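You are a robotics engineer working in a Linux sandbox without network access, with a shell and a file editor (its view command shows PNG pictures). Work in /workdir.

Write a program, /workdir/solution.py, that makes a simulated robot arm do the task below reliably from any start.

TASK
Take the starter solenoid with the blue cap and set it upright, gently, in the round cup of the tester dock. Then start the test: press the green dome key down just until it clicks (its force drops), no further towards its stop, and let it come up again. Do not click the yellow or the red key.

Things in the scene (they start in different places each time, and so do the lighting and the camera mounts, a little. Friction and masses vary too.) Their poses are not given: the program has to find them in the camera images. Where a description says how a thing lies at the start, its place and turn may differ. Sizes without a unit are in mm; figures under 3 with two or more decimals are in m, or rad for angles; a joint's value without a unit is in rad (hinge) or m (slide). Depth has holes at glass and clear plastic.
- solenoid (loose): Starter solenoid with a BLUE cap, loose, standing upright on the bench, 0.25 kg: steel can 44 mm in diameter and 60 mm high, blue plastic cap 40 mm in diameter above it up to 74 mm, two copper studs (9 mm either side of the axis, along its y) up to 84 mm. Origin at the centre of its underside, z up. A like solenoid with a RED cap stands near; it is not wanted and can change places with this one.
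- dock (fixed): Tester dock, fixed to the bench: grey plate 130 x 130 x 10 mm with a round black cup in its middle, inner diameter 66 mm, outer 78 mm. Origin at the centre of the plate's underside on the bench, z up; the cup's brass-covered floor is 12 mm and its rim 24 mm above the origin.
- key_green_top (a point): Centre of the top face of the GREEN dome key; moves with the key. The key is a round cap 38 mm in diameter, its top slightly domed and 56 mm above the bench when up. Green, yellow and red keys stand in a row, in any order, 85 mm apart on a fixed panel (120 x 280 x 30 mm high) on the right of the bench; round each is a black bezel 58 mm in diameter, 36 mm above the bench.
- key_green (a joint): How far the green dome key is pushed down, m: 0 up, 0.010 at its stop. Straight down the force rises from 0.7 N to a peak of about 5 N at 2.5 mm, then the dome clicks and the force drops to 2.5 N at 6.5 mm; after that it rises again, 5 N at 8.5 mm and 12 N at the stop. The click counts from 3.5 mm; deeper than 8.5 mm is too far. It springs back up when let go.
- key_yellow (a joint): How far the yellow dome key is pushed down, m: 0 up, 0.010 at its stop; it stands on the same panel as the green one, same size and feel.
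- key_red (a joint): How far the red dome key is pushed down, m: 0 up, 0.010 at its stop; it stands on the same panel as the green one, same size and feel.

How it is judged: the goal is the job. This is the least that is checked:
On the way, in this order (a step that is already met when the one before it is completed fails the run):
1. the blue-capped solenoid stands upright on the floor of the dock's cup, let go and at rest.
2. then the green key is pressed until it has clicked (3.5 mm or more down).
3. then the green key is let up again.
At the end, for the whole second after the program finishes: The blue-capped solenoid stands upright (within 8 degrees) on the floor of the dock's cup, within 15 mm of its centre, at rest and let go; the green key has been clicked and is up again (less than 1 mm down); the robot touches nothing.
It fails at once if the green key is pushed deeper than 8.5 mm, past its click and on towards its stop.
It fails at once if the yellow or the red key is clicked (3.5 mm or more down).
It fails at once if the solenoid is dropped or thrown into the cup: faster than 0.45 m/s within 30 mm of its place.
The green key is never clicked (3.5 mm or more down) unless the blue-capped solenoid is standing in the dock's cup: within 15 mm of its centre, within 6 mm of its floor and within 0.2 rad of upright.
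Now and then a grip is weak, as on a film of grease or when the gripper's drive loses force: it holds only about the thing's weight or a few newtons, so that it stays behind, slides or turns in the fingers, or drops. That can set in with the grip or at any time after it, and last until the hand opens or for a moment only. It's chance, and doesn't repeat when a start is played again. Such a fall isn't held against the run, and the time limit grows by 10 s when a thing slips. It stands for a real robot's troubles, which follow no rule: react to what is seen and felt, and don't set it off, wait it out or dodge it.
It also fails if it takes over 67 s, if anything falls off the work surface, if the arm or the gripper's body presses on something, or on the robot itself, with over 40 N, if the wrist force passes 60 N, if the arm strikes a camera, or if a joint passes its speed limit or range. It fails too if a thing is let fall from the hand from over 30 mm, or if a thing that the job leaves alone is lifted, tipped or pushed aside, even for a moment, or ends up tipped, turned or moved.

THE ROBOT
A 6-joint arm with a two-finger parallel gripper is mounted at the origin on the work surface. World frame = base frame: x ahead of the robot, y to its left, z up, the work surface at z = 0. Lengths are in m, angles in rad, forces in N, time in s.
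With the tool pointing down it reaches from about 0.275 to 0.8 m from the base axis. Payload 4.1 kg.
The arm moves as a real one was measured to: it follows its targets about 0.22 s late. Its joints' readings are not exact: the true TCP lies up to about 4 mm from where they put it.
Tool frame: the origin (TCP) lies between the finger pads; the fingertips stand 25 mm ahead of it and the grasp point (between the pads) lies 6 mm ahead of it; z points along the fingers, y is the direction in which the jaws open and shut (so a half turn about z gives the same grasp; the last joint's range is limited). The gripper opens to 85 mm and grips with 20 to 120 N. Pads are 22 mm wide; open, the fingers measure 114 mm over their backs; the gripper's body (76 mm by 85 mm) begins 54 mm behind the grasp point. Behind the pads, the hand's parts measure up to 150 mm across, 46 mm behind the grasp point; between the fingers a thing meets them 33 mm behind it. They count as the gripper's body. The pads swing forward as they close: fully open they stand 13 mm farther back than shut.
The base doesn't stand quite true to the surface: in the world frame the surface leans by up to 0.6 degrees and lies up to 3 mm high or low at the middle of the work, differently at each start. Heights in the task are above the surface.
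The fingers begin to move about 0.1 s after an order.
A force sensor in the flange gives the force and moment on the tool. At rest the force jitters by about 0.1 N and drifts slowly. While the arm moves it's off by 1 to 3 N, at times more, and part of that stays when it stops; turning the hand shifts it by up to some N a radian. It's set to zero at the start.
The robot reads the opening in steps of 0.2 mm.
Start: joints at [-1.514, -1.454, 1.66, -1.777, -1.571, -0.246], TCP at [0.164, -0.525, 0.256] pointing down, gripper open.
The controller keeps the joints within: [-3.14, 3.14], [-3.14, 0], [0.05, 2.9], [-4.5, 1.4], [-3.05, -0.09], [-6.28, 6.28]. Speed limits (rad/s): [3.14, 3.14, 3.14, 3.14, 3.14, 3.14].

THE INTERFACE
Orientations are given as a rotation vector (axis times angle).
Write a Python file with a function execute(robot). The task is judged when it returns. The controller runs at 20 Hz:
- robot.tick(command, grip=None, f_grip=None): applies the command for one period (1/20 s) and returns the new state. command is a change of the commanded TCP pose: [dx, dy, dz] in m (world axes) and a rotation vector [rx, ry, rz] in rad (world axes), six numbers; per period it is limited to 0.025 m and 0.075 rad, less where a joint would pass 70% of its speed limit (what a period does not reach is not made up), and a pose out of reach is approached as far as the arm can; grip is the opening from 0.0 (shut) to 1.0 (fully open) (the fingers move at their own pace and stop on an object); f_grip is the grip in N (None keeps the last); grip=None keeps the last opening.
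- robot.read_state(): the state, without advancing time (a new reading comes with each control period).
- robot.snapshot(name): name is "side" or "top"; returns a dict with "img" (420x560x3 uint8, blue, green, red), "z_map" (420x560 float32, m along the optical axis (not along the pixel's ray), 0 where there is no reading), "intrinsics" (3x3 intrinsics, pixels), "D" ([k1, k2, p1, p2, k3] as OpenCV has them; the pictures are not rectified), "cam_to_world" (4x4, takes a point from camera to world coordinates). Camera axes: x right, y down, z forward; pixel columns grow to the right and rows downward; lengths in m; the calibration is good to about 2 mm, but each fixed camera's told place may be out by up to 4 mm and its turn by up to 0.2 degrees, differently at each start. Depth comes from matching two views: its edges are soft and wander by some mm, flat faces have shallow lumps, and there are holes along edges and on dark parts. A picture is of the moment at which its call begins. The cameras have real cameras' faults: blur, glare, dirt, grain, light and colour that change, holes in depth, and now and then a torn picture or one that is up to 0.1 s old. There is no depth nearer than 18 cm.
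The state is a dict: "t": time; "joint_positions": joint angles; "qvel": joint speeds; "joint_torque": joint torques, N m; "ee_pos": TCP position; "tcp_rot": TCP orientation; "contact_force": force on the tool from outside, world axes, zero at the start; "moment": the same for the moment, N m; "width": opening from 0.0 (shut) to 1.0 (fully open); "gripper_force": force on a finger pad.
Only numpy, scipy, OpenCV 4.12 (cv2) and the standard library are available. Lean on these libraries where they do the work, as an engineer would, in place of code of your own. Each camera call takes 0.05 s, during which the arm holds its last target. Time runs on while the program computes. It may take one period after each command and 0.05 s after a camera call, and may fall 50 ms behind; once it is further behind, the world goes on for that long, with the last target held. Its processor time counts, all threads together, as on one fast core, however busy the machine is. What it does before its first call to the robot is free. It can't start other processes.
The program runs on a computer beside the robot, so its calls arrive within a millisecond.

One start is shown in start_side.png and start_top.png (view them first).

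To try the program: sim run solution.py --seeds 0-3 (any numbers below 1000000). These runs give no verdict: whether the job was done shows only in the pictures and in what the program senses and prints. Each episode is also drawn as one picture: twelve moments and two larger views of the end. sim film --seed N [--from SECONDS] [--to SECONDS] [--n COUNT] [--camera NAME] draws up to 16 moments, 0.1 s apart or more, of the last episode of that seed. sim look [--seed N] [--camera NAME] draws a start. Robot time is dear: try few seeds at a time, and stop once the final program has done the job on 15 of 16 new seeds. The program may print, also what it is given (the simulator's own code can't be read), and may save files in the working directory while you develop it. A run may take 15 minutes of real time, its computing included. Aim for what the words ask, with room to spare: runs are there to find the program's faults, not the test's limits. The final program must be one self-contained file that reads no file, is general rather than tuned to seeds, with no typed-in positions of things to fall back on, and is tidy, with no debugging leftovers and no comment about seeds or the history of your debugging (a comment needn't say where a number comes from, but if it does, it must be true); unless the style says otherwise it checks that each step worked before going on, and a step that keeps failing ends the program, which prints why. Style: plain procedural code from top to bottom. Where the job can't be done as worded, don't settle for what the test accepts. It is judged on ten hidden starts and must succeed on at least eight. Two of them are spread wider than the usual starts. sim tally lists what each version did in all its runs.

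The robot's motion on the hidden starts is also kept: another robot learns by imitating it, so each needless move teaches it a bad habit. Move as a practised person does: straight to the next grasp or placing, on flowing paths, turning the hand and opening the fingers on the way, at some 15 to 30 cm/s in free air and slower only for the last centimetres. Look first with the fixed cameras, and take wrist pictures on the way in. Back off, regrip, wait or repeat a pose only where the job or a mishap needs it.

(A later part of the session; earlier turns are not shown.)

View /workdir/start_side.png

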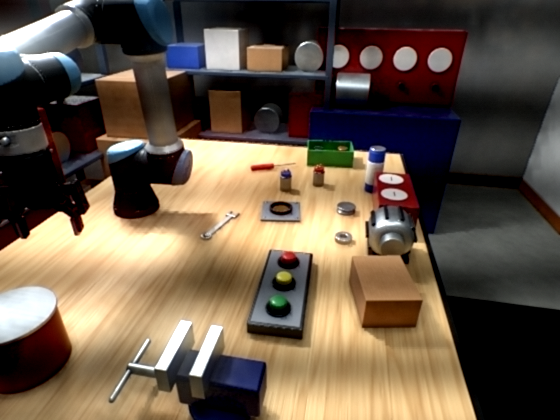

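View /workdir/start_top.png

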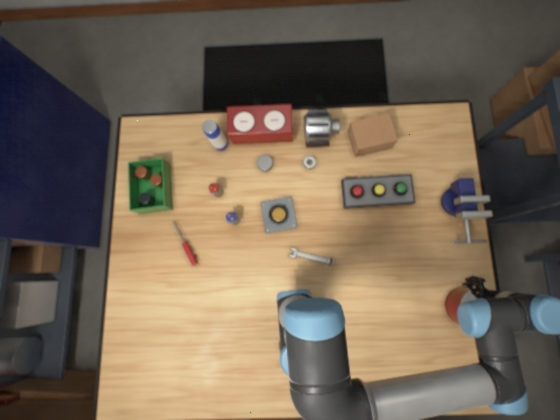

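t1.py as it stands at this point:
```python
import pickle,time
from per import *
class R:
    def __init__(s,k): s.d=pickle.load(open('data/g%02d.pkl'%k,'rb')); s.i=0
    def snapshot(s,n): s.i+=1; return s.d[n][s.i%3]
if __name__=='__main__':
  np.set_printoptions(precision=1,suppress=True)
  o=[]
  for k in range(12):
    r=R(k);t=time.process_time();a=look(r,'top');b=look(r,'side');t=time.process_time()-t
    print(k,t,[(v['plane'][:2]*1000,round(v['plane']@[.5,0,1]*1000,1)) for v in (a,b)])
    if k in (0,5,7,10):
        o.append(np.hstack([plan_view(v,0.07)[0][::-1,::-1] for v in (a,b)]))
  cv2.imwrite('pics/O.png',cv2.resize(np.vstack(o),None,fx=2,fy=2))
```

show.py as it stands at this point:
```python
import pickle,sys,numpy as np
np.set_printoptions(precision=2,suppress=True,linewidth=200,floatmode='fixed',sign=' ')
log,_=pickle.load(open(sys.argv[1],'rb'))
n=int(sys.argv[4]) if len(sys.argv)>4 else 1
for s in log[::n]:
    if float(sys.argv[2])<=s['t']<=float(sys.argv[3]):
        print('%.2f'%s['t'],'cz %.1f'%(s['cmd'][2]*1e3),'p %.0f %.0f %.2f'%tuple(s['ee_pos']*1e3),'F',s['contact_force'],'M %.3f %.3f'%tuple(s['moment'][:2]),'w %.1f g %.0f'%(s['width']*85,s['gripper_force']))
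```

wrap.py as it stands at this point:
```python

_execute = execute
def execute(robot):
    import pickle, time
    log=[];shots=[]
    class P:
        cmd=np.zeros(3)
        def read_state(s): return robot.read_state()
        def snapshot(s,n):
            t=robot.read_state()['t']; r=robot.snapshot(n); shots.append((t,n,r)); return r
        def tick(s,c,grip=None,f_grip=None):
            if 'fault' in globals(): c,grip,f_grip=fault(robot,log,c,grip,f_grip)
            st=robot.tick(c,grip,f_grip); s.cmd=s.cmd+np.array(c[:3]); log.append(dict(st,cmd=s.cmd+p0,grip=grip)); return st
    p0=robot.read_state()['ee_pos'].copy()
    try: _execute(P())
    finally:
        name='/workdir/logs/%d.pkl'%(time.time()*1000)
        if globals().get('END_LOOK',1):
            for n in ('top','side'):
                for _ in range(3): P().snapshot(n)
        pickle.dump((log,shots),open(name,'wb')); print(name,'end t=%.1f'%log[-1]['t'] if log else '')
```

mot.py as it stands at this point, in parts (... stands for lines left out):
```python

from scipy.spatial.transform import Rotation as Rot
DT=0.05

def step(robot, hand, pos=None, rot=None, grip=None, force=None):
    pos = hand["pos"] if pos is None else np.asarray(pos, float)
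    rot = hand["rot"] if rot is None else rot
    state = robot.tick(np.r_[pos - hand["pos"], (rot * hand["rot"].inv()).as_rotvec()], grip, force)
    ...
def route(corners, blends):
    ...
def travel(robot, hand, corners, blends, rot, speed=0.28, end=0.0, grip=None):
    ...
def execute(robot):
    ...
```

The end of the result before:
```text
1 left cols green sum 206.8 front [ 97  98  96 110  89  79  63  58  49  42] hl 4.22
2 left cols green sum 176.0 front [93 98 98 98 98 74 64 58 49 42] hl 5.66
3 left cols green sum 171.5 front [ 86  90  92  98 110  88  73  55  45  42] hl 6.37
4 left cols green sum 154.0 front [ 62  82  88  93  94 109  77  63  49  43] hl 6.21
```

```bash
cd /workdir; cat > solution.py <<'E'
"""Stand the blue-capped solenoid in the tester dock, then click the green key.

Lengths are in m, forces in N. A "height" is measured from the bench, "z" in the world frame.
"""
import cv2
import numpy as np
from scipy.spatial.transform import Rotation

DT = 0.05
UP = np.array([0.0, 0.0, 1.0])

CAN_RADIUS = 0.022
CAP_TOP = 0.074
CUP_FLOOR = 0.012
CUP_RIM = 0.024
KEY_TOP = 0.056
PRESS_DEPTH = 0.0044        # the click counts from 3.5 mm; 8.5 mm is too far

STROKE = 0.085
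FINGERTIP = 0.025           # ahead of the TCP
GRASP_POINT = 0.006         # ahead of the TCP
OPENING = 0.074
GRIP_FORCE = 30.0
# Boxes round the hand's parts in the tool frame: half size in x, half size in y, front in z.
HAND = np.array([[0.012, OPENING / 2 + 0.015, FINGERTIP], [0.02, 0.062, -0.01], [0.02, 0.075, -0.03],
                 [0.045, 0.045, -0.048], [0.06, 0.06, -0.14]])

FREE_SPEED = 0.28
CARRY_SPEED = 0.2
ACCELERATION = 0.6
TURN_SPEED = 1.1
ATTEMPTS = 4

CELL = 0.003
GRID_X, GRID_Y = np.meshgrid(np.arange(0.15, 0.9, CELL), np.arange(-0.66, 0.66, CELL), indexing="ij")


# ---------------------------------------------------------------- seeing

def look(robot, name):
    """Merge three pictures into one view, with a point (x, y, height) per pixel and the bench's plane."""
    shots = [robot.snapshot(name) for _ in range(3)]
    view = dict(shots[0])
    a, b, c = (shot["img"] for shot in shots)
    view["img"] = np.maximum(np.minimum(a, b), np.minimum(np.maximum(a, b), c)).astype(np.float32)
    depths = np.array([shot["z_map"] for shot in shots])
    seen = (depths > 0).sum(axis=0)
    depth = np.where(seen > 0, depths.sum(axis=0) / np.maximum(seen, 1), np.nan).astype(np.float32)
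    ray_x, ray_y = cv2.initInverseRectificationMap(view["intrinsics"], np.asarray(view["D"], float), None,
                                                   np.eye(3), depth.shape[::-1], cv2.CV_32FC1)
    points = cv2.transform(np.dstack([ray_x * depth, ray_y * depth, depth]), view["cam_to_world"][:3])

    low = points[::4, ::4].reshape(-1, 3)
    low = low[(abs(low[:, 0] - 0.5) < 0.3) & (abs(low[:, 1]) < 0.55) & (abs(low[:, 2]) < 0.03)]
    if len(low) < 100:
        raise RuntimeError(f"the {name} camera does not see the bench")
    basis = np.column_stack([low[:, :2], np.ones(len(low))])
    plane = np.array([0, 0, np.median(low[:, 2])])
    for band in (0.012, 0.008, 0.006, 0.005):
        flat = abs(basis @ plane - low[:, 2]) < band
        plane = np.linalg.lstsq(basis[flat], low[flat, 2], rcond=None)[0]
    points[..., 2] -= points[..., :2] @ plane[:2] + plane[2]
    view.update(points=points, plane=plane)
    return view


def plan_view(view, height):
    """The colours and the heights that the camera sees through each grid cell at the given height."""
    a, b, c = view["plane"]
    world = np.dstack([GRID_X, GRID_Y, a * GRID_X + b * GRID_Y + c + height]).astype(np.float32)
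    cam = cv2.transform(world, np.linalg.inv(view["cam_to_world"])[:3])
    rays = cam[..., :2] / cam[..., 2:]
    # Points go into the rectified picture first, and from there through the lens model.
    k = view["intrinsics"]
    rectified = cv2.transform(rays, k[:2])
    lens = cv2.initUndistortRectifyMap(k, np.asarray(view["D"], float), None, k,
                                       view["z_map"].shape[::-1], cv2.CV_32FC2)[0]
    pixels = cv2.remap(lens, rectified, None, cv2.INTER_LINEAR, borderMode=cv2.BORDER_REPLICATE)
    return (cv2.remap(view["img"], pixels, None, cv2.INTER_LINEAR),
            cv2.remap(view["points"][..., 2], pixels, None, cv2.INTER_NEAREST))


def ring_mean(field, inner, outer):
    """Mean of a plan view over a ring round each cell; a disc if inner is 0."""
    n = int(outer / CELL) + 1
    radius = np.hypot(*np.mgrid[-n:n + 1, -n:n + 1]) * CELL
    kernel = np.clip((outer - radius) / CELL + 0.5, 0, 1)
    if inner:
        kernel *= np.clip((radius - inner) / CELL + 0.5, 0, 1)
    return cv2.filter2D(field.astype(np.float32), -1, (kernel / kernel.sum()).astype(np.float32))


def share(heights, low, high, inner, outer):
    """Share of the depth readings in a ring round each cell that lie between two heights."""
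    readings = np.maximum(ring_mean(np.isfinite(heights), inner, outer), 0.1)
    return ring_mean((heights > low) & (heights < high), inner, outer) / readings


def near(xy, radius):
    return np.hypot(GRID_X - xy[0], GRID_Y - xy[1]) < radius


def peak(score, allowed):
    """Place (finer than a cell) and value of the best allowed score."""
    masked = np.where(allowed, score, -np.inf)[1:-1, 1:-1]
    i, j = np.unravel_index(np.argmax(masked), masked.shape)
    around = score[i:i + 3, j:j + 3]
    shift = [np.clip(0.5 * (a - c) / min(a - 2 * b + c, -1e-9), -1, 1) for a, b, c in (around[:, 1], around[1])]
    return np.array([GRID_X[i + 1, j + 1], GRID_Y[i + 1, j + 1]]) + CELL * np.array(shift), masked[i, j]


def blueness(img):
    total = img.sum(axis=2)
    return (3 * img[..., 0] - total) / (total + 30)


def find_spot(colour, allowed):
    """Centre of the 40 mm spot whose colour stands out most from all round it, and by how much."""
    smooth = ring_mean(colour, 0, 0.016)
    n = round(0.045 / CELL)
    circle = cv2.circle(np.zeros((2 * n + 1, 2 * n + 1), np.uint8), (n, n), n, 1)
    rough, contrast = peak(smooth - cv2.dilate(smooth, circle), allowed)
    return peak(ring_mean(colour, 0, 0.02), near(rough, 0.015))[0], contrast


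def find_cap(top):
    """The blue cap: a blue spot on a post that stands by itself."""
    img, heights = plan_view(top, CAP_TOP - 0.004)
    post = (share(heights, 0.06, 0.1, 0, 0.014) > 0.5) & (share(heights, 0.05, np.inf, 0.034, 0.06) < 0.35)
    in_the_open = share(heights, -0.02, 0.03, 0.04, 0.075) > 0.5
    xy, contrast = find_spot(blueness(img), post & in_the_open)
    return xy if contrast > 0.08 else None


def find_key(top):
    """The green key: a green spot at a key's height, with the panel all round it."""
    img, heights = plan_view(top, KEY_TOP - 0.006)
    on_panel = (share(heights, 0.04, 0.07, 0, 0.014) > 0.5) & (share(heights, 0.018, 0.045, 0.033, 0.05) > 0.6)
    xy, contrast = find_spot((img[..., 1] - img[..., 2]) / (img[..., 1] + img[..., 2] + 20), on_panel)
    return xy if contrast > 0.06 else None


def find_cup(view, guess=None):
    """The cup: a low dark ring with brass inside and grey outside, or just the ring near a guess."""
    img, heights = plan_view(view, (CUP_FLOOR + CUP_RIM) / 2)
    light = np.log(img[..., 1:].mean(axis=2) + 10)
    rim = ring_mean(light, 0.031, 0.041)
    if guess is None:
        warm = (img[..., 2] - img[..., 0]) / (img[..., 2] + img[..., 0] + 20)
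        brass = ring_mean(warm, 0, 0.026) - ring_mean(warm, 0.044, 0.06) > 0.05
        allowed = brass & (share(heights, -0.003, 0.03, 0, 0.06) > 0.75)
    else:
        allowed = near(guess, 0.025)
    rough, contrast = peak(np.minimum(ring_mean(light, 0, 0.026), ring_mean(light, 0.046, 0.06)) - rim, allowed)
    beside = (ring_mean(light, 0.02, 0.029) + ring_mean(light, 0.043, 0.052)) / 2
    return peak(beside - rim, near(rough, 0.008))[0] if contrast > 0.15 else None


def height_map(view):
    return cv2.medianBlur(np.nan_to_num(view["points"][..., 2]), 3)


def survey(robot):
    """Find the solenoid, the cup, the key and whatever stands in the way."""
    for _ in range(ATTEMPTS):
        top = look(robot, "top")
        found = {"blue-capped solenoid": find_cap(top), "dock": find_cup(top), "green key": find_key(top)}
        missing = [name for name, xy in found.items() if xy is None]
        if not missing:
            break
    else:
        raise RuntimeError("cannot find the " + " or the ".join(missing))
    cap, cup, key = found.values()

    # Each camera's calibration is a little out: meet halfway, across the side camera's line of sight.
    side = look(robot, "side")
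    shift = np.zeros(2)
    cup_from_side = find_cup(side, cup)
    if cup_from_side is not None:
        sight = unit(cup - side["cam_to_world"][:2, 3])
        across = np.array([sight[1], -sight[0]])
        shift = across * np.clip((cup_from_side - cup) @ across / 2, -0.005, 0.005)
    # The bench is known to lie near z = 0 more closely than the cameras can measure it.
    plane = (top["plane"] + side["plane"]) / 2
    plane[2] -= 0.6 * plane @ [0.5, 0, 1]

    # The bench without the solenoid, whose soft outline smears along the camera's line of sight.
    points = top["points"]
    sight = unit(top["cam_to_world"][:3, 3] - np.r_[cap, CAP_TOP])
    smear = np.linalg.norm(np.cross(points - np.r_[cap, CAP_TOP], sight), axis=2) < 0.03
    bare = np.where(smear | (np.linalg.norm(points[..., :2] - cap, axis=2) < 0.033), 0, height_map(top))
    things = points[(bare > 0.018) & (points[..., 2] < 0.3) & (points[..., 0] > 0.27)].astype(float)
    things[:, :2] += shift
    things[:, 2] += things[:, :2] @ plane[:2] + plane[2]

    scene = {"plane": plane, "shift": shift, "bare": bare, "things": things}
    scene["cup"] = place(scene, cup, CUP_FLOOR)
    scene["key"] = place(scene, key, KEY_TOP)
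    return scene, {"base": place(scene, cap, 0), "axis": UP}


def place(scene, xy, height):
    """World point at a height above the bench, for an xy seen by the top camera."""
    return np.r_[xy + scene["shift"], scene["plane"] @ np.r_[xy, 1] + height]


def stands_at(view, scene, base):
    """Whether the view shows something of the solenoid's height standing at this base point."""
    floor = base[2] - scene["plane"] @ np.r_[base[:2], 1]
    points = view["points"].reshape(-1, 3)
    offsets = points[:, :2] + scene["shift"] - base[:2]
    upper = (np.hypot(*offsets.T) < 0.045) & (abs(points[:, 2] - floor - 0.07) < 0.02)
    return (upper.sum() > 25 and np.linalg.norm(np.median(offsets[upper], axis=0)) < 0.02
            and abs(np.percentile(points[upper, 2], 80) - floor - CAP_TOP) < 0.011)


def find_dropped(top, scene):
    """Pose of the solenoid, standing or lying: it is the one low thing that is new on the bench."""
    points, heights = top["points"], height_map(top)
    rise = heights - cv2.dilate(scene["bare"], np.ones((3, 3)))
    arm = cv2.dilate(((rise > 0.05) & (heights > 0.125)).astype(np.uint8), np.ones((9, 9))) > 0
    new = (rise > 0.014) & (heights > 0.024) & ~arm & (np.hypot(points[..., 0], points[..., 1]) > 0.27)
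    new = cv2.morphologyEx(new.astype(np.uint8), cv2.MORPH_OPEN, np.ones((3, 3)))
    count, labels, stats, _ = cv2.connectedComponentsWithStats(new)
    blue = cv2.blur(blueness(top["img"]), (3, 3))
    blobs = [labels == i for i in range(1, count) if 60 < stats[i, cv2.CC_STAT_AREA] < 500]
    if not blobs:
        return None
    blob = max(blobs, key=lambda mask: blue[mask].max())
    body, tint = points[blob], blue[blob]
    crest = np.percentile(body[:, 2], 85)

    if crest > CAP_TOP - 0.008:
        img, _ = plan_view(top, crest - 0.005)
        xy = find_spot(blueness(img), near(body[body[:, 2] > crest - 0.015, :2].mean(axis=0), 0.012))[0]
        return {"base": place(scene, xy, np.clip(crest - CAP_TOP - 0.002, 0, CUP_RIM)), "axis": UP}

    middle = body[:, :2].mean(axis=0)
    heading = np.linalg.svd(body[:, :2] - middle, full_matrices=False)[2][0]
    along = (body[:, :2] - middle) @ heading
    if along[tint > np.percentile(tint, 85)].mean() < 0:
        heading, along = -heading, -along
    ridge = (abs(along) < 0.026) & (abs((body[:, :2] - middle) @ [heading[1], -heading[0]]) < 0.01)
    slope, level = np.polyfit(along[ridge], body[ridge, 2], 1)
    axis = unit(np.r_[heading, np.clip(slope, -0.4, 0.4)])
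    centre = place(scene, middle, max(level + 0.002 - CAN_RADIUS, CAN_RADIUS))
    return {"base": centre - axis * CAP_TOP / 2, "axis": axis}


# ---------------------------------------------------------------- planning

def unit(vector):
    return vector / max(np.linalg.norm(vector), 1e-9)


def swing(source, target):
    """The least rotation that takes one direction to another."""
    return Rotation.align_vectors([target], [source])[0]


def yawed(rot):
    """The orientation turned about the vertical, all the way round."""
    return [Rotation.from_rotvec(UP * angle) * rot for angle in np.radians(np.arange(-180, 180, 10))]


def best_pose(scene, hand, poses):
    """Of some (position, orientation) pairs, the one with room round the hand and the least turning."""
    things = scene["things"]
    things = things[np.linalg.norm(things[:, :2] - poses[0][0][:2], axis=1) < 0.25]
    costs = []
    for pos, rot in poses:
        local = rot.inv().apply(things - pos)
        outside = np.column_stack([abs(local[:, :2]), local[:, 2]])[:, None] - HAND
        room = np.linalg.norm(np.maximum(outside, 0), axis=2).min(initial=0.022)
        wrist_radius = np.linalg.norm((pos - rot.apply([0, 0, 0.26]))[:2])
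        overreach = max(0.32 - wrist_radius, wrist_radius - 0.76, 0)
        costs.append((rot * hand["rot"].inv()).magnitude() - 200 * room + 30 * overreach)
    return poses[int(np.argmin(costs))]


def safe_level(scene, stops, load=0.0):
    """Lowest z at which the TCP passes over everything along the stops, with a load hanging this far below."""
    line = np.vstack([np.linspace(a[:2], b[:2], 25) for a, b in zip(stops, stops[1:])])
    things = scene["things"]
    distance = cKDTree(line).query(things[:, :2], distance_upper_bound=0.1)[0]
    parts = ((0.036, load), (0.06, FINGERTIP), (0.09, -0.01))
    return max(things[distance < radius, 2].max(initial=0) + below for radius, below in parts) + 0.028


def round_the_base(start, goal):
    """A corner that keeps the way from start to goal clear of the arm's base, if it needs one."""
    line = np.linspace(start, goal, 21)
    radii = np.hypot(line[:, 0], line[:, 1])
    i = np.argmin(radii)
    if radii[i] > 0.34 or i in (0, 20):
        return []
    return [np.r_[unit(line[i, :2]) * 0.4, line[i, 2]]]


def carry_corners(scene, start, goal, load):
    """A low way from start to above goal, round tall things where that is shorter than over them."""
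    across = unit(np.cross(UP, goal - start))
    ways = [[]] + [[(start + goal) / 2 + across * offset] for offset in (-0.14, -0.1, -0.06, 0.06, 0.1, 0.14)]
    options = []
    for way in ways:
        stops = np.array([start, *way, goal])
        # The rounded corner passes inside its stop.
        passed = [start, *(0.75 * stop + 0.125 * (start + goal) for stop in way), goal]
        level = max(safe_level(scene, stops, load), safe_level(scene, passed, load),
                    start[2] + 0.05, goal[2] + 0.042)
        if all(np.hypot(*stop[:2]) > 0.33 for stop in way):
            options.append((np.linalg.norm(np.diff(stops, axis=0), axis=1).sum() + 4 * level, level, stops))
    _, level, stops = min(options, key=lambda option: option[0])
    return [np.r_[stop[:2], level] for stop in stops]


def rounded_path(stops, tight):
    """Points every mm along the stops and their distances. The first and last corner are rounded over
    `tight`, those between as widely as they can be."""
    t = np.linspace(0, 1, 40)[:, None]
    pieces = [stops[0]]
    for i in range(1, len(stops) - 1):
        before, corner, after = stops[i - 1:i + 2]
        reach = [np.linalg.norm(before - corner) / 2, np.linalg.norm(after - corner) / 2]
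        if i == 1 and tight[0]:
            reach = [min(2 * reach[0], tight[0]), min(reach[1], 2.5 * tight[0])]
        if i == len(stops) - 2 and tight[1]:
            reach = [min(reach[0], 2.5 * tight[1]), min(2 * reach[1], tight[1])]
        enter, leave = corner + unit(before - corner) * reach[0], corner + unit(after - corner) * reach[1]
        pieces.append((1 - t) ** 2 * enter + 2 * t * (1 - t) * corner + t ** 2 * leave)
    points = np.vstack(pieces + [stops[-1]])
    lengths = np.r_[0, np.cumsum(np.linalg.norm(np.diff(points, axis=0), axis=1) + 1e-9)]
    even = np.linspace(0, lengths[-1], int(lengths[-1] / 0.001) + 5)
    return np.column_stack([np.interp(even, lengths, column) for column in points.T]), even


# ---------------------------------------------------------------- moving

def step(robot, hand, pos=None, rot=None, opening=None):
    """Command a pose for one period. `hand` keeps the commanded pose, the state and the recent forces."""
    move = np.zeros(3) if pos is None else pos - hand["pos"]
    turn = np.zeros(3) if rot is None else (rot * hand["rot"].inv()).as_rotvec()
    move = unit(move) * min(np.linalg.norm(move), 0.02)
    turn = unit(turn) * min(np.linalg.norm(turn), 0.07)
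    state = robot.tick(np.r_[move, turn], None if opening is None else opening / STROKE, GRIP_FORCE)
    hand["pos"] = hand["pos"] + move
    hand["rot"] = Rotation.from_rotvec(turn) * hand["rot"]
    hand["state"] = state
    hand["wrenches"] = hand["wrenches"][-14:] + [np.r_[state["contact_force"], state["moment"]]]
    return state


def width(hand):
    return hand["state"]["width"] * STROKE


def jolt(hand):
    """Change of force and moment against their recent level, which takes out the sensor's drift."""
    return hand["wrenches"][-1] - np.median(hand["wrenches"], axis=0)


def bumped(hand):
    return "contact" if np.linalg.norm(jolt(hand)[:3]) > 12 else None


def halt(robot, hand):
    """Call the command back to where the lagging arm is; gives the largest jolt felt meanwhile."""
    pos, rot = hand["state"]["ee_pos"].copy(), Rotation.from_rotvec(hand["state"]["tcp_rot"])
    jolts = []
    while len(jolts) < 2 or np.linalg.norm(hand["pos"] - pos) > 1e-6:
        step(robot, hand, pos, rot)
        jolts.append(jolt(hand))
    return max(jolts, key=lambda wrench: np.linalg.norm(wrench[:3]))


def travel(robot, hand, stops, rot=None, opening=None, tight=(0, 0), speed=FREE_SPEED, creep=(), watch=bumped):
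    """Flow through the stops, turning the hand and setting the fingers between the tight corners.

    creep holds (distance from the end, speed) limits. Ends early with whatever watch(hand) reports.
    """
    stops = [hand["pos"], *stops]
    points, s = rounded_path(stops, tight)
    first = np.linalg.norm(stops[1] - stops[0]) - tight[0] if tight[0] else 0
    last = s[-1] - (np.linalg.norm(stops[-1] - stops[-2]) - tight[1] if tight[1] else 0)
    phase = np.clip((s - first) / max(last - first, 1e-6), 0, 1)
    turned = phase ** 2 * (3 - 2 * phase)
    start_rot = hand["rot"]
    turn = np.zeros(3) if rot is None else (rot * start_rot.inv()).as_rotvec()

    bend = np.linalg.norm(np.gradient(np.gradient(points, s, axis=0), s, axis=0), axis=1)
    limit = np.minimum(speed, np.sqrt(0.9 / (bend + 1e-6)))
    limit = np.minimum(limit, TURN_SPEED / (np.linalg.norm(turn) * np.gradient(turned, s) + 1e-6))
    for distance, slow in creep:
        limit = np.where(s[-1] - s < distance, np.minimum(limit, slow), limit)
    limit[[0, -1]] = 0
    ramp = 2 * ACCELERATION * s
    rising = np.minimum.accumulate(limit ** 2 - ramp) + ramp
    falling = np.minimum.accumulate((limit ** 2 + ramp)[::-1])[::-1] - ramp
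    v = np.sqrt(np.maximum(np.minimum(rising, falling), 1e-12))
    times = np.r_[0, np.cumsum(2 * np.diff(s) / (v[1:] + v[:-1]))]

    for t in np.linspace(0, times[-1], int(times[-1] / DT) + 2)[1:]:
        part = np.interp(t, times, turned)
        step(robot, hand, np.array([np.interp(t, times, column) for column in points.T]),
             Rotation.from_rotvec(turn * part) * start_rot, opening if part > 0.4 else None)
        event = watch(hand)
        if event:
            return event
    return None


def let_go(robot, hand):
    for _ in range(20):
        step(robot, hand, opening=OPENING)
        if width(hand) > 0.058:
            return
    raise RuntimeError("the fingers do not open")


def withdraw_to(robot, hand, scene, goal, rot, opening, tight_end):
    """Back off along the fingers, then cross to above the goal and come down to it."""
    clear = hand["pos"] - hand["rot"].apply([0, 0, 0.085])
    level = safe_level(scene, [clear, goal])
    clear[2] = max(clear[2], level)
    stops = [clear, goal]
    if tight_end:
        stops.insert(1, np.r_[goal[:2], max(level, goal[2] + 0.045)])
    if travel(robot, hand, stops, rot, opening, tight=(0.028, tight_end)):
        halt(robot, hand)
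        raise RuntimeError("the hand ran into something")


# ---------------------------------------------------------------- the job

def grasp_pose(scene, hand, solenoid):
    """From above for a standing solenoid; for a lying one aslant, so that the hand can stand it up."""
    base, axis = solenoid["base"], solenoid["axis"]
    if axis[2] > 0.9:
        rots = yawed(swing(hand["rot"].apply(UP), -UP) * hand["rot"])
        outwards = (base - scene["cup"]) * [1, 1, 0]
        if 0.008 < np.linalg.norm(outwards) < 0.09:
            # It may lean on the cup's rim or the plate's edge; jaws that close that way straighten it.
            rots = [rot for rot in rots if abs(rot.apply([0, 1, 0]) @ unit(outwards)) > 0.93]
        return best_pose(scene, hand, [(base + UP * (0.058 + GRASP_POINT), rot) for rot in rots])
    jaws = unit(np.cross(UP, axis))
    poses = []
    for slant in np.radians([35, 45, 55]):
        fingers = -(np.cos(slant) * np.cross(axis, jaws) + np.sin(slant) * axis)
        pos = base + axis * 0.046 + UP * 0.007 - fingers * GRASP_POINT
        for y in (jaws, -jaws):
            poses.append((pos, Rotation.from_matrix(np.column_stack([np.cross(y, fingers), y, fingers]))))
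    return best_pose(scene, hand, poses)


def pick(robot, hand, scene, solenoid):
    """Reach for the solenoid and close on it. True if the fingers hold its can."""
    pos, rot = grasp_pose(scene, hand, solenoid)
    if np.linalg.norm((pos - hand["pos"])[:2]) < 0.03 and solenoid["axis"][2] > 0.9:
        stops, tight = [np.r_[pos[:2], hand["pos"][2]], pos], (0, 0.01)
    else:
        above = pos - rot.apply([0, 0, 0.11])
        stops = round_the_base(hand["pos"], above) + [above, pos]
        above[2] = max(above[2], safe_level(scene, [(above + hand["pos"]) / 2, above]))
        tight = (0, 0.05)
    if travel(robot, hand, stops, rot, OPENING, tight, creep=[(0.015, 0.08)]):
        halt(robot, hand)
        return False
    for _ in range(10):
        if np.linalg.norm(step(robot, hand)["ee_pos"] - pos) < 0.005:
            break
    else:
        halt(robot, hand)
        return False
    for _ in range(20):
        before = width(hand)
        step(robot, hand, opening=0.0)
        if width(hand) < 0.06 and before - width(hand) < 0.0005:
            break
    return abs(width(hand) - 2 * CAN_RADIUS) < 0.004


def contact_offset(wrench):
    """Where, seen from above, a push from below acts on the held solenoid."""
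    lever = 0.25            # from the force sensor down to the solenoid's underside
    fx, fy, fz, mx, my, _ = wrench
    return np.array([-my - lever * fx, mx - lever * fy, 0]) / fz


def carry(robot, hand, scene, solenoid):
    """Take the held solenoid to the cup and lower it until it is felt to rest.

    Gives "cup" if it ends up there, "start" if it slipped back to where it was, else "lost".
    """
    origin, origin_rot = hand["pos"], hand["rot"]
    hold = origin_rot.inv().apply(solenoid["base"] - origin)
    load = np.linalg.norm(hold) + (0 if solenoid["axis"][2] > 0.9 else 0.008)
    rots = yawed(swing(solenoid["axis"], UP) * origin_rot)
    seat, rot = best_pose(scene, hand, [(scene["cup"] - rot.apply(hold), rot) for rot in rots])
    stops, tight = carry_corners(scene, origin, seat, load), (0.016, 0.016)
    where, held, slack, off_rim = "cup", width(hand), 0.022, False
    overrun = 0.014

    def watch(hand):
        if width(hand) < held - 0.002:
            return "slip"
        lowering = np.linalg.norm(hand["pos"] - seat) < slack
        return "contact" if lowering and jolt(hand)[2] > 3 else bumped(hand) if jolt(hand)[2] > -3 else None

    for _ in range(8):
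        event = travel(robot, hand, stops + [seat - UP * overrun], rot, tight=tight, speed=CARRY_SPEED, watch=watch,
                       creep=[(overrun + slack, 0.022), (overrun + 0.002, 0.008)])
        if event is None:
            raise RuntimeError("felt nothing under the solenoid")
        if event == "slip":
            print("the solenoid slipped in the fingers")
            if hand["pos"][2] < hand["state"]["ee_pos"][2]:
                halt(robot, hand)
            for _ in range(7):
                step(robot, hand)
            if np.linalg.norm((hand["pos"] - origin)[:2]) < 0.03 < np.linalg.norm((hand["pos"] - seat)[:2]):
                where, seat, rot = "start", origin, origin_rot
            if width(hand) < 0.003:
                return where if np.linalg.norm((hand["pos"] - seat)[:2]) < 0.03 else "lost"
            held, slack, lift = width(hand), 0.05, 0.02 if where == "cup" else 0
        else:
            wrench = halt(robot, hand)
            early = hand["pos"][2] - seat[2]
            lift = 0
            if np.linalg.norm((hand["pos"] - seat)[:2]) > 0.006:
                lift = 0.025
            elif wrench[2] > 2.5:
                on_rim = where == "cup" and not off_rim and abs(early - (CUP_RIM - CUP_FLOOR)) < 0.004
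                if not on_rim:
                    return where
                print("the solenoid may have met the cup's rim")
                seat, off_rim, lift = seat - unit(contact_offset(wrench)) * 0.007, True, 0.003
        if np.linalg.norm((hand["pos"] - seat)[:2]) < 0.002:
            stops, tight = [], (0, 0)
        else:
            raised = hand["pos"] + UP * lift
            stops, tight = [raised, np.r_[seat[:2], raised[2]]], (0.003, 0.003)
    raise RuntimeError("cannot set the solenoid down")


def find_again(robot, hand, scene):
    """Take the arm out of the top camera's way and find the solenoid."""
    for _ in range(2):
        bearing = max(np.arctan2(hand["pos"][1], hand["pos"][0]) - 0.65, -1.2)
        lookout = np.array([0.45 * np.cos(bearing), 0.45 * np.sin(bearing), 0.22])
        withdraw_to(robot, hand, scene, lookout, swing(hand["rot"].apply(UP), -UP) * hand["rot"], OPENING, 0)
        last = None
        for _ in range(5):
            solenoid = find_dropped(look(robot, "top"), scene)
            if solenoid and last and np.linalg.norm(solenoid["base"] - last["base"]) < 0.006:
                return solenoid
            last = solenoid
    raise RuntimeError("cannot find the solenoid lying still after it slipped")


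def hover_over_key(robot, hand, scene):
    hover = scene["key"] + UP * (FINGERTIP + 0.01)
    rots = yawed(swing(hand["rot"].apply(UP), -UP) * hand["rot"])
    _, rot = best_pose(scene, hand, [(hover, rot) for rot in rots])
    withdraw_to(robot, hand, scene, hover, rot, 0.0, 0.03)


def press_key(robot, hand):
    """Feel for the key's top, push it just past its click and let it come up."""
    for _ in range(45):
        state = step(robot, hand, hand["pos"] - UP * 0.014 * DT)
        force = max(2 * state["gripper_force"], jolt(hand)[2] - 2)
        if force > 0.3:
            break
    else:
        raise RuntimeError("did not feel the green key")
    # Near its top the key gives about 1 mm for 3 N.
    top = state["ee_pos"][2] + np.clip((force - 0.7) / 3000, 0, 0.001)

    # Past its peak the key can stiffen instead of giving way, so the depth ends the press as well as a drop.
    strongest, clicked = force, False
    for _ in range(30):
        goal = max(hand["pos"][2] - 0.014 * DT, top - PRESS_DEPTH - 0.0004 - force / 30000)
        state = step(robot, hand, np.r_[hand["pos"][:2], goal])
        force, depth = 2 * state["gripper_force"], top - state["ee_pos"][2]
        strongest = max(strongest, force)
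        clicked = depth > PRESS_DEPTH - 0.0002 or (depth > 0.0038 and force < strongest - 0.5)
        if clicked or force > 30:
            break

    for _ in range(30):
        state = step(robot, hand, hand["pos"] + UP * 0.025 * DT)
        if state["gripper_force"] < 0.05:
            break
    came_up = state["ee_pos"][2] > top - 0.001
    travel(robot, hand, [hand["pos"] + UP * 0.04], watch=lambda hand: None)
    for _ in range(4):
        step(robot, hand)
    if not clicked:
        raise RuntimeError("the green key would not go down to its click")
    if not came_up:
        raise RuntimeError("the green key did not come up again")
    print(f"pressed the green key {depth * 1000:.1f} mm down with {strongest:.1f} N; it is up again")


def run_test(robot):
    state = robot.read_state()
    hand = {"pos": np.array(state["ee_pos"]), "rot": Rotation.from_rotvec(state["tcp_rot"]),
            "state": state, "wrenches": []}
    scene, solenoid = survey(robot)

    for _ in range(ATTEMPTS):
        where = carry(robot, hand, scene, solenoid) if pick(robot, hand, scene, solenoid) else "missed"
        let_go(robot, hand)
        if where == "cup":
            hover_over_key(robot, hand, scene)
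            if any(stands_at(look(robot, name), scene, scene["cup"]) for name in ("top", "side")):
                press_key(robot, hand)
                return
            print("the solenoid is not seen standing in the cup")
        elif where == "start" and solenoid["axis"][2] > 0.9:
            if stands_at(look(robot, "side"), scene, solenoid["base"]):
                print("the solenoid stayed behind; gripping it again")
                continue
        else:
            print("the fingers do not hold the solenoid; looking for it")
        solenoid = find_again(robot, hand, scene)
    raise RuntimeError(f"the solenoid is not in the cup after {ATTEMPTS} attempts")


def execute(robot):
    try:
        run_test(robot)
    except RuntimeError as reason:
        print("stopped:", reason)
E
sed -i 's/^from scipy.spatial.transform import Rotation/from scipy.spatial import cKDTree\n&/' solution.py
cat > wrap.py <<'E'

_execute = execute
def execute(robot):
    import pickle, time
    log=[];shots=[]
    class P:
        cmd=np.zeros(3)
        def read_state(s): return robot.read_state()
        def snapshot(s,n):
            t=robot.read_state()['t']; r=robot.snapshot(n)
            if len(shots)<36: shots.append((t,n,r))
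            return r
        def tick(s,c,grip=None,f_grip=None):
            if 'fault' in globals(): c,grip,f_grip=fault(robot,log,c,grip,f_grip)
            st=robot.tick(c,grip,f_grip); s.cmd=s.cmd+np.array(c[:3]); log.append(dict(st,cmd=s.cmd+p0,grip=grip)); return st
    p0=robot.read_state()['ee_pos'].copy()
    try: _execute(P())
    finally:
        name='/workdir/logs/%d.pkl'%(time.time()*1000)
        pickle.dump((log,shots),open(name,'wb')); print(name,'end t=%.1f'%log[-1]['t'] if log else '')
E
cat > t5.py <<'E'
import pickle,time,numpy as np,solution as S
from t1 import R
np.set_printoptions(precision=1,suppress=True)
for k in range(12):
    r=R(k);t=time.process_time();sc,so=S.survey(r);t1=time.process_time()
    st=r.d['s'];hand=dict(pos=st['ee_pos'],rot=S.Rotation.from_rotvec(st['tcp_rot']))
    pos,rot=S.grasp_pose(sc,hand,so);t2=time.process_time()
    c=S.carry_corners(sc,pos,sc['cup']+[0,0,.064],.064);t3=time.process_time()
    top=S.look(r,'top');side=S.look(r,'side');d=S.find_dropped(top,sc)
    print(k,so['base']*1e3,sc['cup']*1e3,sc['key']*1e3,sc['shift']*1e3,len(sc['things']),'turn %.0f'%np.degrees((rot*hand['rot'].inv()).magnitude()),len(c),round(c[0][2]*1e3),'t %.2f %.2f %.2f'%(t1-t,t2-t1,t3-t2),S.stands_at(top,sc,so['base']),S.stands_at(side,sc,so['base']),S.stands_at(top,sc,sc['cup']),S.stands_at(side,sc,sc['cup']),d and ((d['base']-so['base'])*1e3,d['axis']))
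E
python3 t5.py
```

```text
0 [561.5 445.7   3.9] [562.4 -10.7  12.6] [ 440.1 -298.1   54.7] [-1.6 -0.2] 13338 turn 0 2 122 t 0.48 0.01 0.07 True True False False (array([0.4, 0.8, 0. ]), array([0., 0., 1.]))
1 [560.5 204.1  -2.4] [575.6  50.6   9.7] [ 441.1 -262.9   52.4] [0.6 0.1] 12397 turn 0 2 116 t 0.46 0.01 0.03 True True False False (array([0.2, 0.2, 0. ]), array([0., 0., 1.]))
2 [449.5 412.7   0.8] [556.1 135.1  11.3] [ 467.2 -189.6   55.7] [2.6 0.3] 13146 turn 0 2 117 t 0.47 0.01 0.04 True True False False (array([ 0. ,  0.1, -0. ]), array([0., 0., 1.]))
3 [399.9 432.6   1.3] [685.2  83.3  11.4] [ 493.4 -249.6   57. ] [1. 0.] 13584 turn 0 2 119 t 0.48 0.01 0.04 True True False False (array([-0.1, -0.4,  0.1]), array([0., 0., 1.]))
4 [415.  345.1   2.1] [544.8 191.4  13.6] [ 425.4 -364.9   52.7] [-0.3 -0. ] 14430 turn 0 2 120 t 0.48 0.01 0.04 True True False False (array([-0.1, -0.1, -0. ]), array([0., 0., 1.]))
5 [602.8 293.9   3.5] [406.6 226.3  14.7] [529.1 -96.5  55.4] [-0.4 -0.1] 14177 turn 0 2 121 t 0.47 0.01 0.03 True True False False (array([0., 0., 0.]), array([0., 0., 1.]))
6 [371.8 356.7   0.8] [594.4  56.2  11.7] [ 421.  -207.1   56.8] [1.6 0.2] 12738 turn 0 2 118 t 0.48 0.00 0.03 True True False False (array([ 0. ,  0.2, -0. ]), array([0., 0., 1.]))
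7 [423.9 248.4  -0.4] [476.6 147.3  11.5] [ 524.3 -166.4   55.8] [-0. -0.] 13279 turn 0 2 118 t 0.41 0.00 0.03 True True False False (array([ 0.1,  0.2, -0. ]), array([0., 0., 1.]))
8 [353.4 287.3   2.3] [433.8 124.4  13.4] [ 633.4 -141.1   56.3] [0.4 0.1] 13313 turn 0 2 119 t 0.46 0.01 0.04 True True False False (array([-0.2, -0.7,  1.3]), array([0., 0., 1.]))
9 [627.6 271.1  -1.9] [565.1 116.1  10.8] [ 479.7 -284.7   56.2] [-3.  -0.4] 13142 turn 0 2 117 t 0.46 0.01 0.03 True True False False (array([ 0.7,  0.5, -0. ]), array([0., 0., 1.]))
10 [495.8 274.   -1.1] [615.7   5.8  11.8] [ 516.9 -267.7   56.5] [3.  0.3] 13013 turn 0 2 118 t 0.45 0.01 0.03 True True False False (array([ 0.8,  0.9, -0. ]), array([0., 0., 1.]))
11 [570.1 302.8   2.3] [441.1 176.1  14.6] [ 502.4 -203.3   55.5] [0.1 0. ] 13096 turn 0 2 121 t 0.40 0.01 0.03 True True False False (array([ 0.2,  0.2, -0. ]), array([0., 0., 1.]))
```

```bash
cd /workdir; rm logs/*; cat solution.py wrap.py > dev.py; sim run dev.py --seeds 5-8
```

```text
seed 5: ran (15.14 s, 0.19 s of it while the program computed)
  peaks (forces smoothed over 0.04 s; joint_speed as a share of its limit): {'wrist_N': 16.63, 'joint_speed': 0.23}
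  printed:
    pressed the green key 4.3 mm down with 14.3 N; it is up again
    /workdir/logs/1799215712720.pkl end t=13.8
seed 6: ran (15.67 s, 0.23 s of it while the program computed)
  peaks (forces smoothed over 0.04 s; joint_speed as a share of its limit): {'wrist_N': 17.19, 'joint_speed': 0.24}
  printed:
    pressed the green key 4.2 mm down with 14.7 N; it is up again
    /workdir/logs/1799215716700.pkl end t=14.4
seed 7: ran (14.69 s, 0.14 s of it while the program computed)
  peaks (forces smoothed over 0.04 s; joint_speed as a share of its limit): {'wrist_N': 17.03, 'joint_speed': 0.24}
  printed:
    pressed the green key 4.2 mm down with 13.0 N; it is up again
    /workdir/logs/1799215711967.pkl end t=13.4
seed 8: ran (14.13 s, 0.18 s of it while the program computed)
  peaks (forces smoothed over 0.04 s; joint_speed as a share of its limit): {'wrist_N': 16.15, 'joint_speed': 0.24}
  printed:
    pressed the green key 4.3 mm down with 13.9 N; it is up again
    /workdir/logs/1799215713437.pkl end t=12.8
seed 5 drawn, picture: /workdir/pics/film_20_5.png
seed 6 drawn, picture: /workdir/pics/film_20_6.png
seed 7 drawn, picture: /workdir/pics/film_20_7.png
seed 8 drawn, picture: /workdir/pics/film_20_8.png
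4 run
```

View /workdir/pics/film_20_6.png

```bash
cd /workdir; python3 show.py logs/1799215716700.pkl 4.4 20 2; cat > ev.py <<'E'
import pickle,sys,glob,numpy as np,solution as S
np.set_printoptions(precision=1,suppress=True)
class Rb:
    def __init__(s,shots): s.q=list(shots)
    def snapshot(s,n):
        i=next(i for i,x in enumerate(s.q) if x[1]==n); return s.q.pop(i)[2]
for f in sorted(glob.glob('logs/*.pkl')):
    log,shots=pickle.load(open(f,'rb')); r=Rb(shots); sc,so=S.survey(r)
    try: top=S.look(r,'top')
    except StopIteration: continue
    img,h=S.plan_view(top,0.082); xy,c=S.find_spot(S.blueness(img),S.near(sc['cup'],0.025))
    F=np.array([s['contact_force'] for s in log]); g=np.array([s['gripper_force'] for s in log]); w=np.array([s['width'] for s in log])*85
    held=(w>30)&(w<46)&(g>1)
    print(f[-10:],'shots',len(shots),'off cup centre',(xy+sc['shift']-sc['cup'][:2])*1e3,round(c,2),'peak Fz held %.1f'%F[held,2].max(),'w %.1f..%.1f g min %.0f'%(w[held][2:].min(),w[held][2:].max(),g[held][2:].min()),'t',log[-1]['t'])
E
python3 ev.py
```

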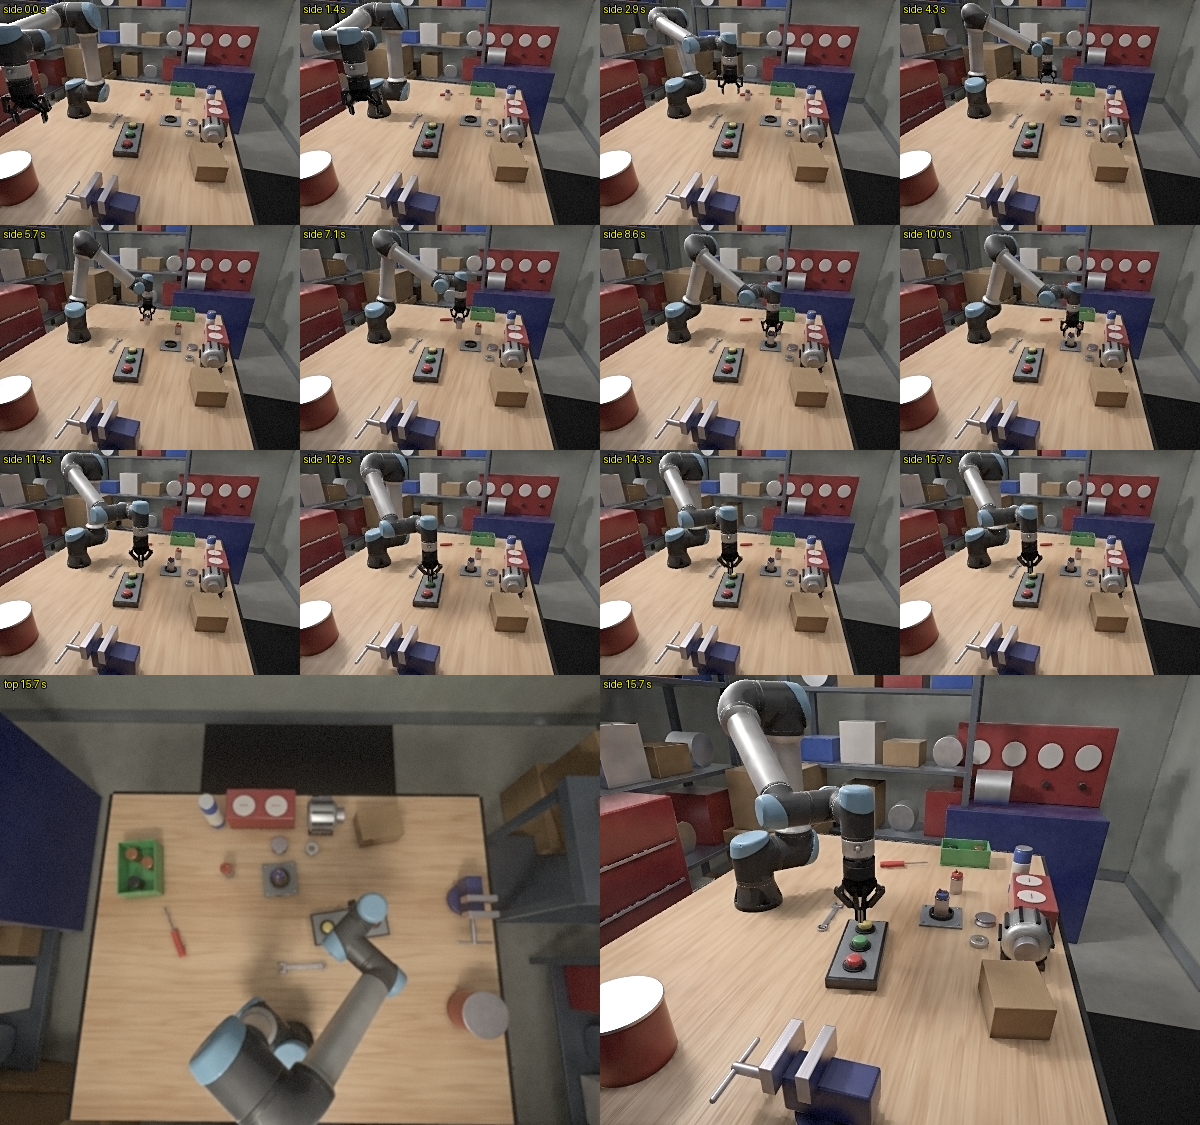

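```text
4.47 cz 89.9 p 373 352 126.86 F [ 0.04  0.01  0.40] M 0.050 0.012 w 74.1 g 0
4.58 cz 79.3 p 372 355 109.57 F [-0.44 -0.58  0.53] M 0.024 0.027 w 74.1 g 0
4.67 cz 71.4 p 372 356 94.71 F [-0.25  0.03  0.87] M 0.022 0.015 w 74.1 g 0
4.78 cz 65.6 p 372 356 83.20 F [ 0.33  0.24  0.81] M 0.011 0.014 w 74.1 g 0
4.88 cz 64.8 p 372 357 74.43 F [ 0.17  0.23 -0.13] M 0.016 0.027 w 74.1 g 0
4.97 cz 64.8 p 372 357 69.22 F [-0.42 -0.40  0.13] M -0.004 0.015 w 74.1 g 0
5.08 cz 64.8 p 372 357 66.62 F [ 0.04 -0.10  0.10] M 0.001 0.019 w 74.1 g 0
5.17 cz 64.8 p 372 357 65.53 F [-0.07 -0.33  0.33] M 0.000 0.011 w 61.2 g 0
5.28 cz 64.8 p 372 357 65.20 F [ 0.61  0.49  0.98] M 0.149 -0.243 w 46.4 g 1
5.38 cz 64.8 p 372 357 65.31 F [-1.85 -0.86  8.62] M -0.296 0.503 w 42.9 g 31
5.47 cz 67.8 p 372 357 65.33 F [-1.02 -0.24  6.80] M -0.182 0.315 w 42.9 g 31
5.58 cz 76.8 p 372 357 65.88 F [-0.31 -0.37 -2.98] M -0.003 0.051 w 42.9 g 31
5.67 cz 91.5 p 372 357 69.93 F [ 0.27  0.72 -3.32] M 0.002 0.001 w 42.9 g 31
5.78 cz 104.2 p 372 357 78.67 F [-0.92 -0.64 -3.36] M -0.013 -0.003 w 42.9 g 31
5.88 cz 112.2 p 372 357 90.10 F [ 0.10  0.57 -2.99] M 0.047 0.013 w 42.9 g 31
5.97 cz 116.6 p 374 355 100.61 F [-0.87  1.62 -2.77] M 0.121 0.069 w 42.9 g 31
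6.08 cz 117.7 p 378 348 108.56 F [-1.75  1.16 -1.53] M 0.124 0.111 w 42.9 g 31
6.17 cz 117.7 p 386 337 113.39 F [-0.99  0.75 -3.01] M 0.074 0.062 w 42.9 g 31
6.28 cz 117.7 p 397 324 115.71 F [-0.65  0.47 -1.64] M 0.052 0.041 w 42.9 g 31
6.38 cz 117.7 p 408 309 116.72 F [-0.84  0.91 -2.83] M 0.022 0.021 w 42.9 g 31
6.47 cz 117.7 p 419 293 117.14 F [-0.62  0.99 -3.54] M 0.024 0.033 w 42.9 g 31
6.58 cz 117.7 p 431 277 117.31 F [-0.37 -0.04 -3.36] M 0.026 0.013 w 42.9 g 31
6.67 cz 117.7 p 443 261 117.39 F [-0.44  0.09 -3.11] M -0.004 0.013 w 42.9 g 31
6.78 cz 117.7 p 455 245 117.41 F [ 0.09  0.55 -2.25] M 0.012 0.017 w 42.9 g 31
6.88 cz 117.7 p 467 229 117.43 F [ 0.02 -0.30 -2.80] M 0.006 0.019 w 42.9 g 31
6.97 cz 117.7 p 479 213 117.40 F [-0.67  0.16 -1.62] M 0.022 0.016 w 42.9 g 31
7.08 cz 117.7 p 491 197 117.44 F [-1.42  0.85 -2.53] M 0.010 0.012 w 42.9 g 31
7.17 cz 117.7 p 503 181 117.46 F [-0.41 -0.11 -2.23] M 0.014 0.015 w 42.9 g 31
7.28 cz 117.7 p 514 165 117.46 F [-0.10 -0.04 -3.02] M 0.005 0.010 w 42.9 g 31
7.38 cz 117.7 p 526 149 117.47 F [-0.21  0.73 -2.81] M 0.000 -0.003 w 42.9 g 31
7.47 cz 117.7 p 538 133 117.49 F [ 0.58 -0.39 -3.62] M 0.009 0.007 w 42.9 g 31
7.58 cz 117.5 p 550 117 117.49 F [-0.87 -0.80 -3.24] M 0.010 0.012 w 42.9 g 31
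7.67 cz 114.9 p 562 101 117.41 F [ 0.38  0.44 -3.29] M 0.021 0.009 w 42.9 g 31
7.78 cz 108.5 p 574 85 116.43 F [ 0.17 -0.03 -2.11] M -0.053 -0.037 w 42.9 g 31
7.88 cz 100.3 p 583 72 113.22 F [ 0.18 -0.17 -1.55] M -0.099 -0.058 w 42.9 g 31
7.97 cz 96.7 p 589 64 107.60 F [-0.25 -0.81 -2.77] M -0.096 -0.067 w 42.9 g 31
8.07 cz 94.5 p 592 59 102.11 F [-0.19 -0.73 -2.90] M -0.032 -0.012 w 42.9 g 31
8.18 cz 92.3 p 593 58 98.08 F [ 0.05 -0.15 -2.53] M -0.019 -0.016 w 42.9 g 31
8.28 cz 90.1 p 594 57 95.07 F [-0.13  0.47 -2.79] M -0.002 0.021 w 42.9 g 31
8.38 cz 87.9 p 594 56 92.54 F [-0.46  0.04 -2.49] M 0.008 0.020 w 42.9 g 31
8.47 cz 85.7 p 594 56 90.21 F [-0.36  0.42 -2.34] M 0.008 0.027 w 42.9 g 31
8.57 cz 83.5 p 594 56 87.96 F [-0.35  0.45 -2.41] M 0.021 0.023 w 42.9 g 31
8.68 cz 81.3 p 594 56 85.73 F [ 0.12  0.05 -2.73] M 0.011 0.014 w 42.9 g 31
8.78 cz 79.1 p 594 56 83.53 F [-0.21 -0.27 -1.69] M 0.004 0.034 w 42.9 g 31
8.88 cz 77.5 p 594 56 81.34 F [-0.45  0.03 -2.32] M -0.005 0.022 w 42.9 g 31
8.97 cz 76.7 p 594 56 79.34 F [-0.04  0.44 -2.67] M 0.017 0.025 w 42.9 g 31
9.07 cz 75.9 p 594 56 77.85 F [ 0.30 -0.14 -2.52] M -0.003 0.010 w 42.9 g 31
9.18 cz 75.1 p 594 56 76.73 F [-0.18 -0.32 -2.73] M 0.007 0.021 w 42.9 g 31
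9.28 cz 74.3 p 594 56 75.79 F [ 0.17 -0.51 -2.56] M -0.008 0.023 w 42.9 g 31
9.38 cz 75.4 p 594 56 75.27 F [-1.36 -0.24  6.95] M -0.004 0.667 w 42.9 g 32
9.47 cz 75.4 p 595 56 75.29 F [-0.95 -0.28  4.74] M -0.028 0.343 w 42.9 g 32
9.57 cz 75.4 p 594 56 75.19 F [ 0.04 -0.19  0.68] M -0.004 0.024 w 48.7 g 0
9.68 cz 75.4 p 594 56 75.25 F [-0.01 -0.22  0.53] M -0.006 0.007 w 63.2 g 0
9.78 cz 78.4 p 594 56 75.35 F [ 0.40  0.36  0.49] M -0.008 0.016 w 73.8 g 0
9.88 cz 87.3 p 594 56 76.45 F [-0.11  0.32 -0.36] M 0.006 -0.000 w 74.1 g 0
9.97 cz 102.3 p 594 56 80.69 F [-0.40  0.40 -1.36] M -0.003 -0.012 w 74.1 g 0
10.07 cz 121.8 p 594 56 89.64 F [-0.38  0.42 -0.15] M -0.010 0.002 w 74.1 g 0
10.18 cz 136.8 p 594 56 103.45 F [ 0.42 -0.09 -0.37] M -0.007 0.004 w 74.1 g 0
10.28 cz 147.0 p 595 56 118.92 F [ 0.29  0.39  0.36] M 0.013 -0.035 w 74.1 g 0
10.38 cz 153.6 p 593 54 132.56 F [-0.15  0.84 -0.18] M 0.073 -0.049 w 74.1 g 0
10.47 cz 155.9 p 589 47 143.01 F [ 0.57  1.73  0.59] M 0.107 -0.057 w 74.1 g 0
10.57 cz 154.9 p 580 34 149.95 F [ 0.60  0.11  1.05] M 0.102 -0.070 w 74.1 g 0
10.68 cz 152.8 p 569 16 153.18 F [ 0.82 -0.49 -0.34] M 0.061 -0.034 w 74.1 g 0
10.78 cz 150.7 p 556 -5 153.61 F [ 0.44 -0.65 -0.73] M 0.039 -0.011 w 74.1 g 0
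10.88 cz 148.6 p 541 -27 152.62 F [ 0.43 -0.61  0.59] M 0.025 -0.008 w 74.1 g 0
10.97 cz 146.5 p 526 -50 150.97 F [-0.40 -0.52  0.69] M 0.013 -0.003 w 61.2 g 0
11.07 cz 144.4 p 511 -73 149.04 F [-0.86  0.79  0.98] M 0.004 -0.011 w 46.4 g 0
11.18 cz 142.3 p 496 -96 147.00 F [ 1.22 -0.63  0.54] M 0.017 0.009 w 31.0 g 0
11.28 cz 138.9 p 480 -119 144.88 F [-1.18 -0.90  1.02] M 0.017 0.012 w 16.0 g 0
11.38 cz 132.4 p 465 -143 142.28 F [-0.33  0.32 -0.36] M 0.000 0.010 w 1.2 g 0
11.47 cz 122.6 p 451 -165 138.08 F [-0.73 -0.23  1.91] M -0.047 0.023 w 0.0 g 0
11.57 cz 110.4 p 438 -183 131.42 F [ 0.05 -1.37  0.48] M -0.068 0.067 w 0.0 g 0
11.68 cz 98.5 p 430 -195 122.08 F [ 0.23 -1.15  0.71] M -0.087 0.080 w 0.0 g 0
11.78 cz 92.6 p 425 -202 111.31 F [ 0.12 -0.75  1.06] M -0.059 0.058 w 0.0 g 0
12.03 cz 91.1 p 421 -207 94.89 F [-0.18  0.18  0.30] M 0.010 0.026 w 0.0 g 0
12.12 cz 89.7 p 421 -207 92.84 F [-0.36 -0.12  0.74] M -0.011 0.015 w 0.0 g 0
12.22 cz 88.3 p 421 -207 91.33 F [-0.22  0.08  0.72] M 0.002 0.029 w 0.0 g 0
12.32 cz 86.9 p 421 -207 89.90 F [ 0.05 -0.31  0.69] M -0.010 0.038 w 0.0 g 0
12.43 cz 85.5 p 421 -207 88.49 F [-0.30  0.15  0.87] M -0.009 0.028 w 0.0 g 0
12.53 cz 84.1 p 421 -207 87.09 F [ 0.13  0.19  0.65] M 0.003 0.007 w 0.0 g 0
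12.62 cz 82.7 p 421 -207 85.69 F [ 0.34 -0.34  0.43] M -0.005 0.019 w 0.0 g 0
12.72 cz 81.3 p 421 -207 84.29 F [-0.59  0.02  0.36] M -0.009 0.004 w 0.0 g 0
12.82 cz 79.9 p 421 -207 82.95 F [-1.68  1.20  3.83] M 0.256 0.449 w 0.0 g 2
12.93 cz 79.1 p 421 -207 81.61 F [-2.93  1.22  5.07] M 0.355 0.661 w 0.0 g 2
13.03 cz 79.0 p 421 -207 80.47 F [-4.35  2.47  9.73] M 0.706 1.207 w 0.0 g 5
13.12 cz 78.8 p 421 -207 79.94 F [-6.34  3.90 13.96] M 1.082 1.728 w 0.0 g 7
13.22 cz 80.0 p 421 -207 79.62 F [-7.24  4.04 15.70] M 1.260 1.977 w 0.0 g 8
13.32 cz 82.5 p 421 -207 79.73 F [-4.96  2.72 10.23] M 0.870 1.429 w 0.0 g 5
13.43 cz 85.0 p 421 -207 80.76 F [-2.35  0.98  3.93] M 0.332 0.634 w 0.0 g 2
13.53 cz 87.5 p 421 -207 82.64 F [-2.13  1.14  3.07] M 0.326 0.517 w 0.0 g 2
13.62 cz 90.0 p 421 -207 84.81 F [-0.23 -0.04 -0.35] M -0.015 0.006 w 0.0 g 0
13.72 cz 92.6 p 421 -207 87.15 F [ 0.28 -0.04 -0.35] M -0.000 -0.021 w 0.0 g 0
13.82 cz 100.6 p 421 -207 89.68 F [ 0.09 -0.19 -0.40] M -0.009 0.001 w 0.0 g 0
13.93 cz 113.5 p 421 -207 94.18 F [-0.57 -0.51 -1.54] M -0.013 -0.014 w 0.0 g 0
14.03 cz 124.0 p 421 -207 102.19 F [-0.30 -0.05 -1.48] M -0.002 -0.007 w 0.0 g 0
14.12 cz 129.2 p 421 -207 112.11 F [-0.30  0.08  0.28] M -0.007 -0.002 w 0.0 g 0
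14.22 cz 130.0 p 421 -207 120.56 F [-0.29 -0.39  0.06] M -0.011 -0.005 w 0.0 g 0
14.32 cz 130.0 p 421 -207 125.72 F [-0.39  0.86  0.10] M 0.011 -0.011 w 0.0 g 0
711967.pkl shots 9 off cup centre [-5.3  5.8] 0.17 peak Fz held 17.3 w 42.6..42.9 g min 30 t 13.3917
712720.pkl shots 9 off cup centre [0.1 1. ] 0.14 peak Fz held 15.9 w 42.6..42.6 g min 31 t 13.8417
713437.pkl shots 9 off cup centre [0.7 4.1] 0.16 peak Fz held 11.7 w 42.6..42.6 g min 30 t 12.8333
716700.pkl shots 9 off cup centre [-1.8  3.8] 0.17 peak Fz held 9.5 w 42.9..42.9 g min 31 t 14.375
```

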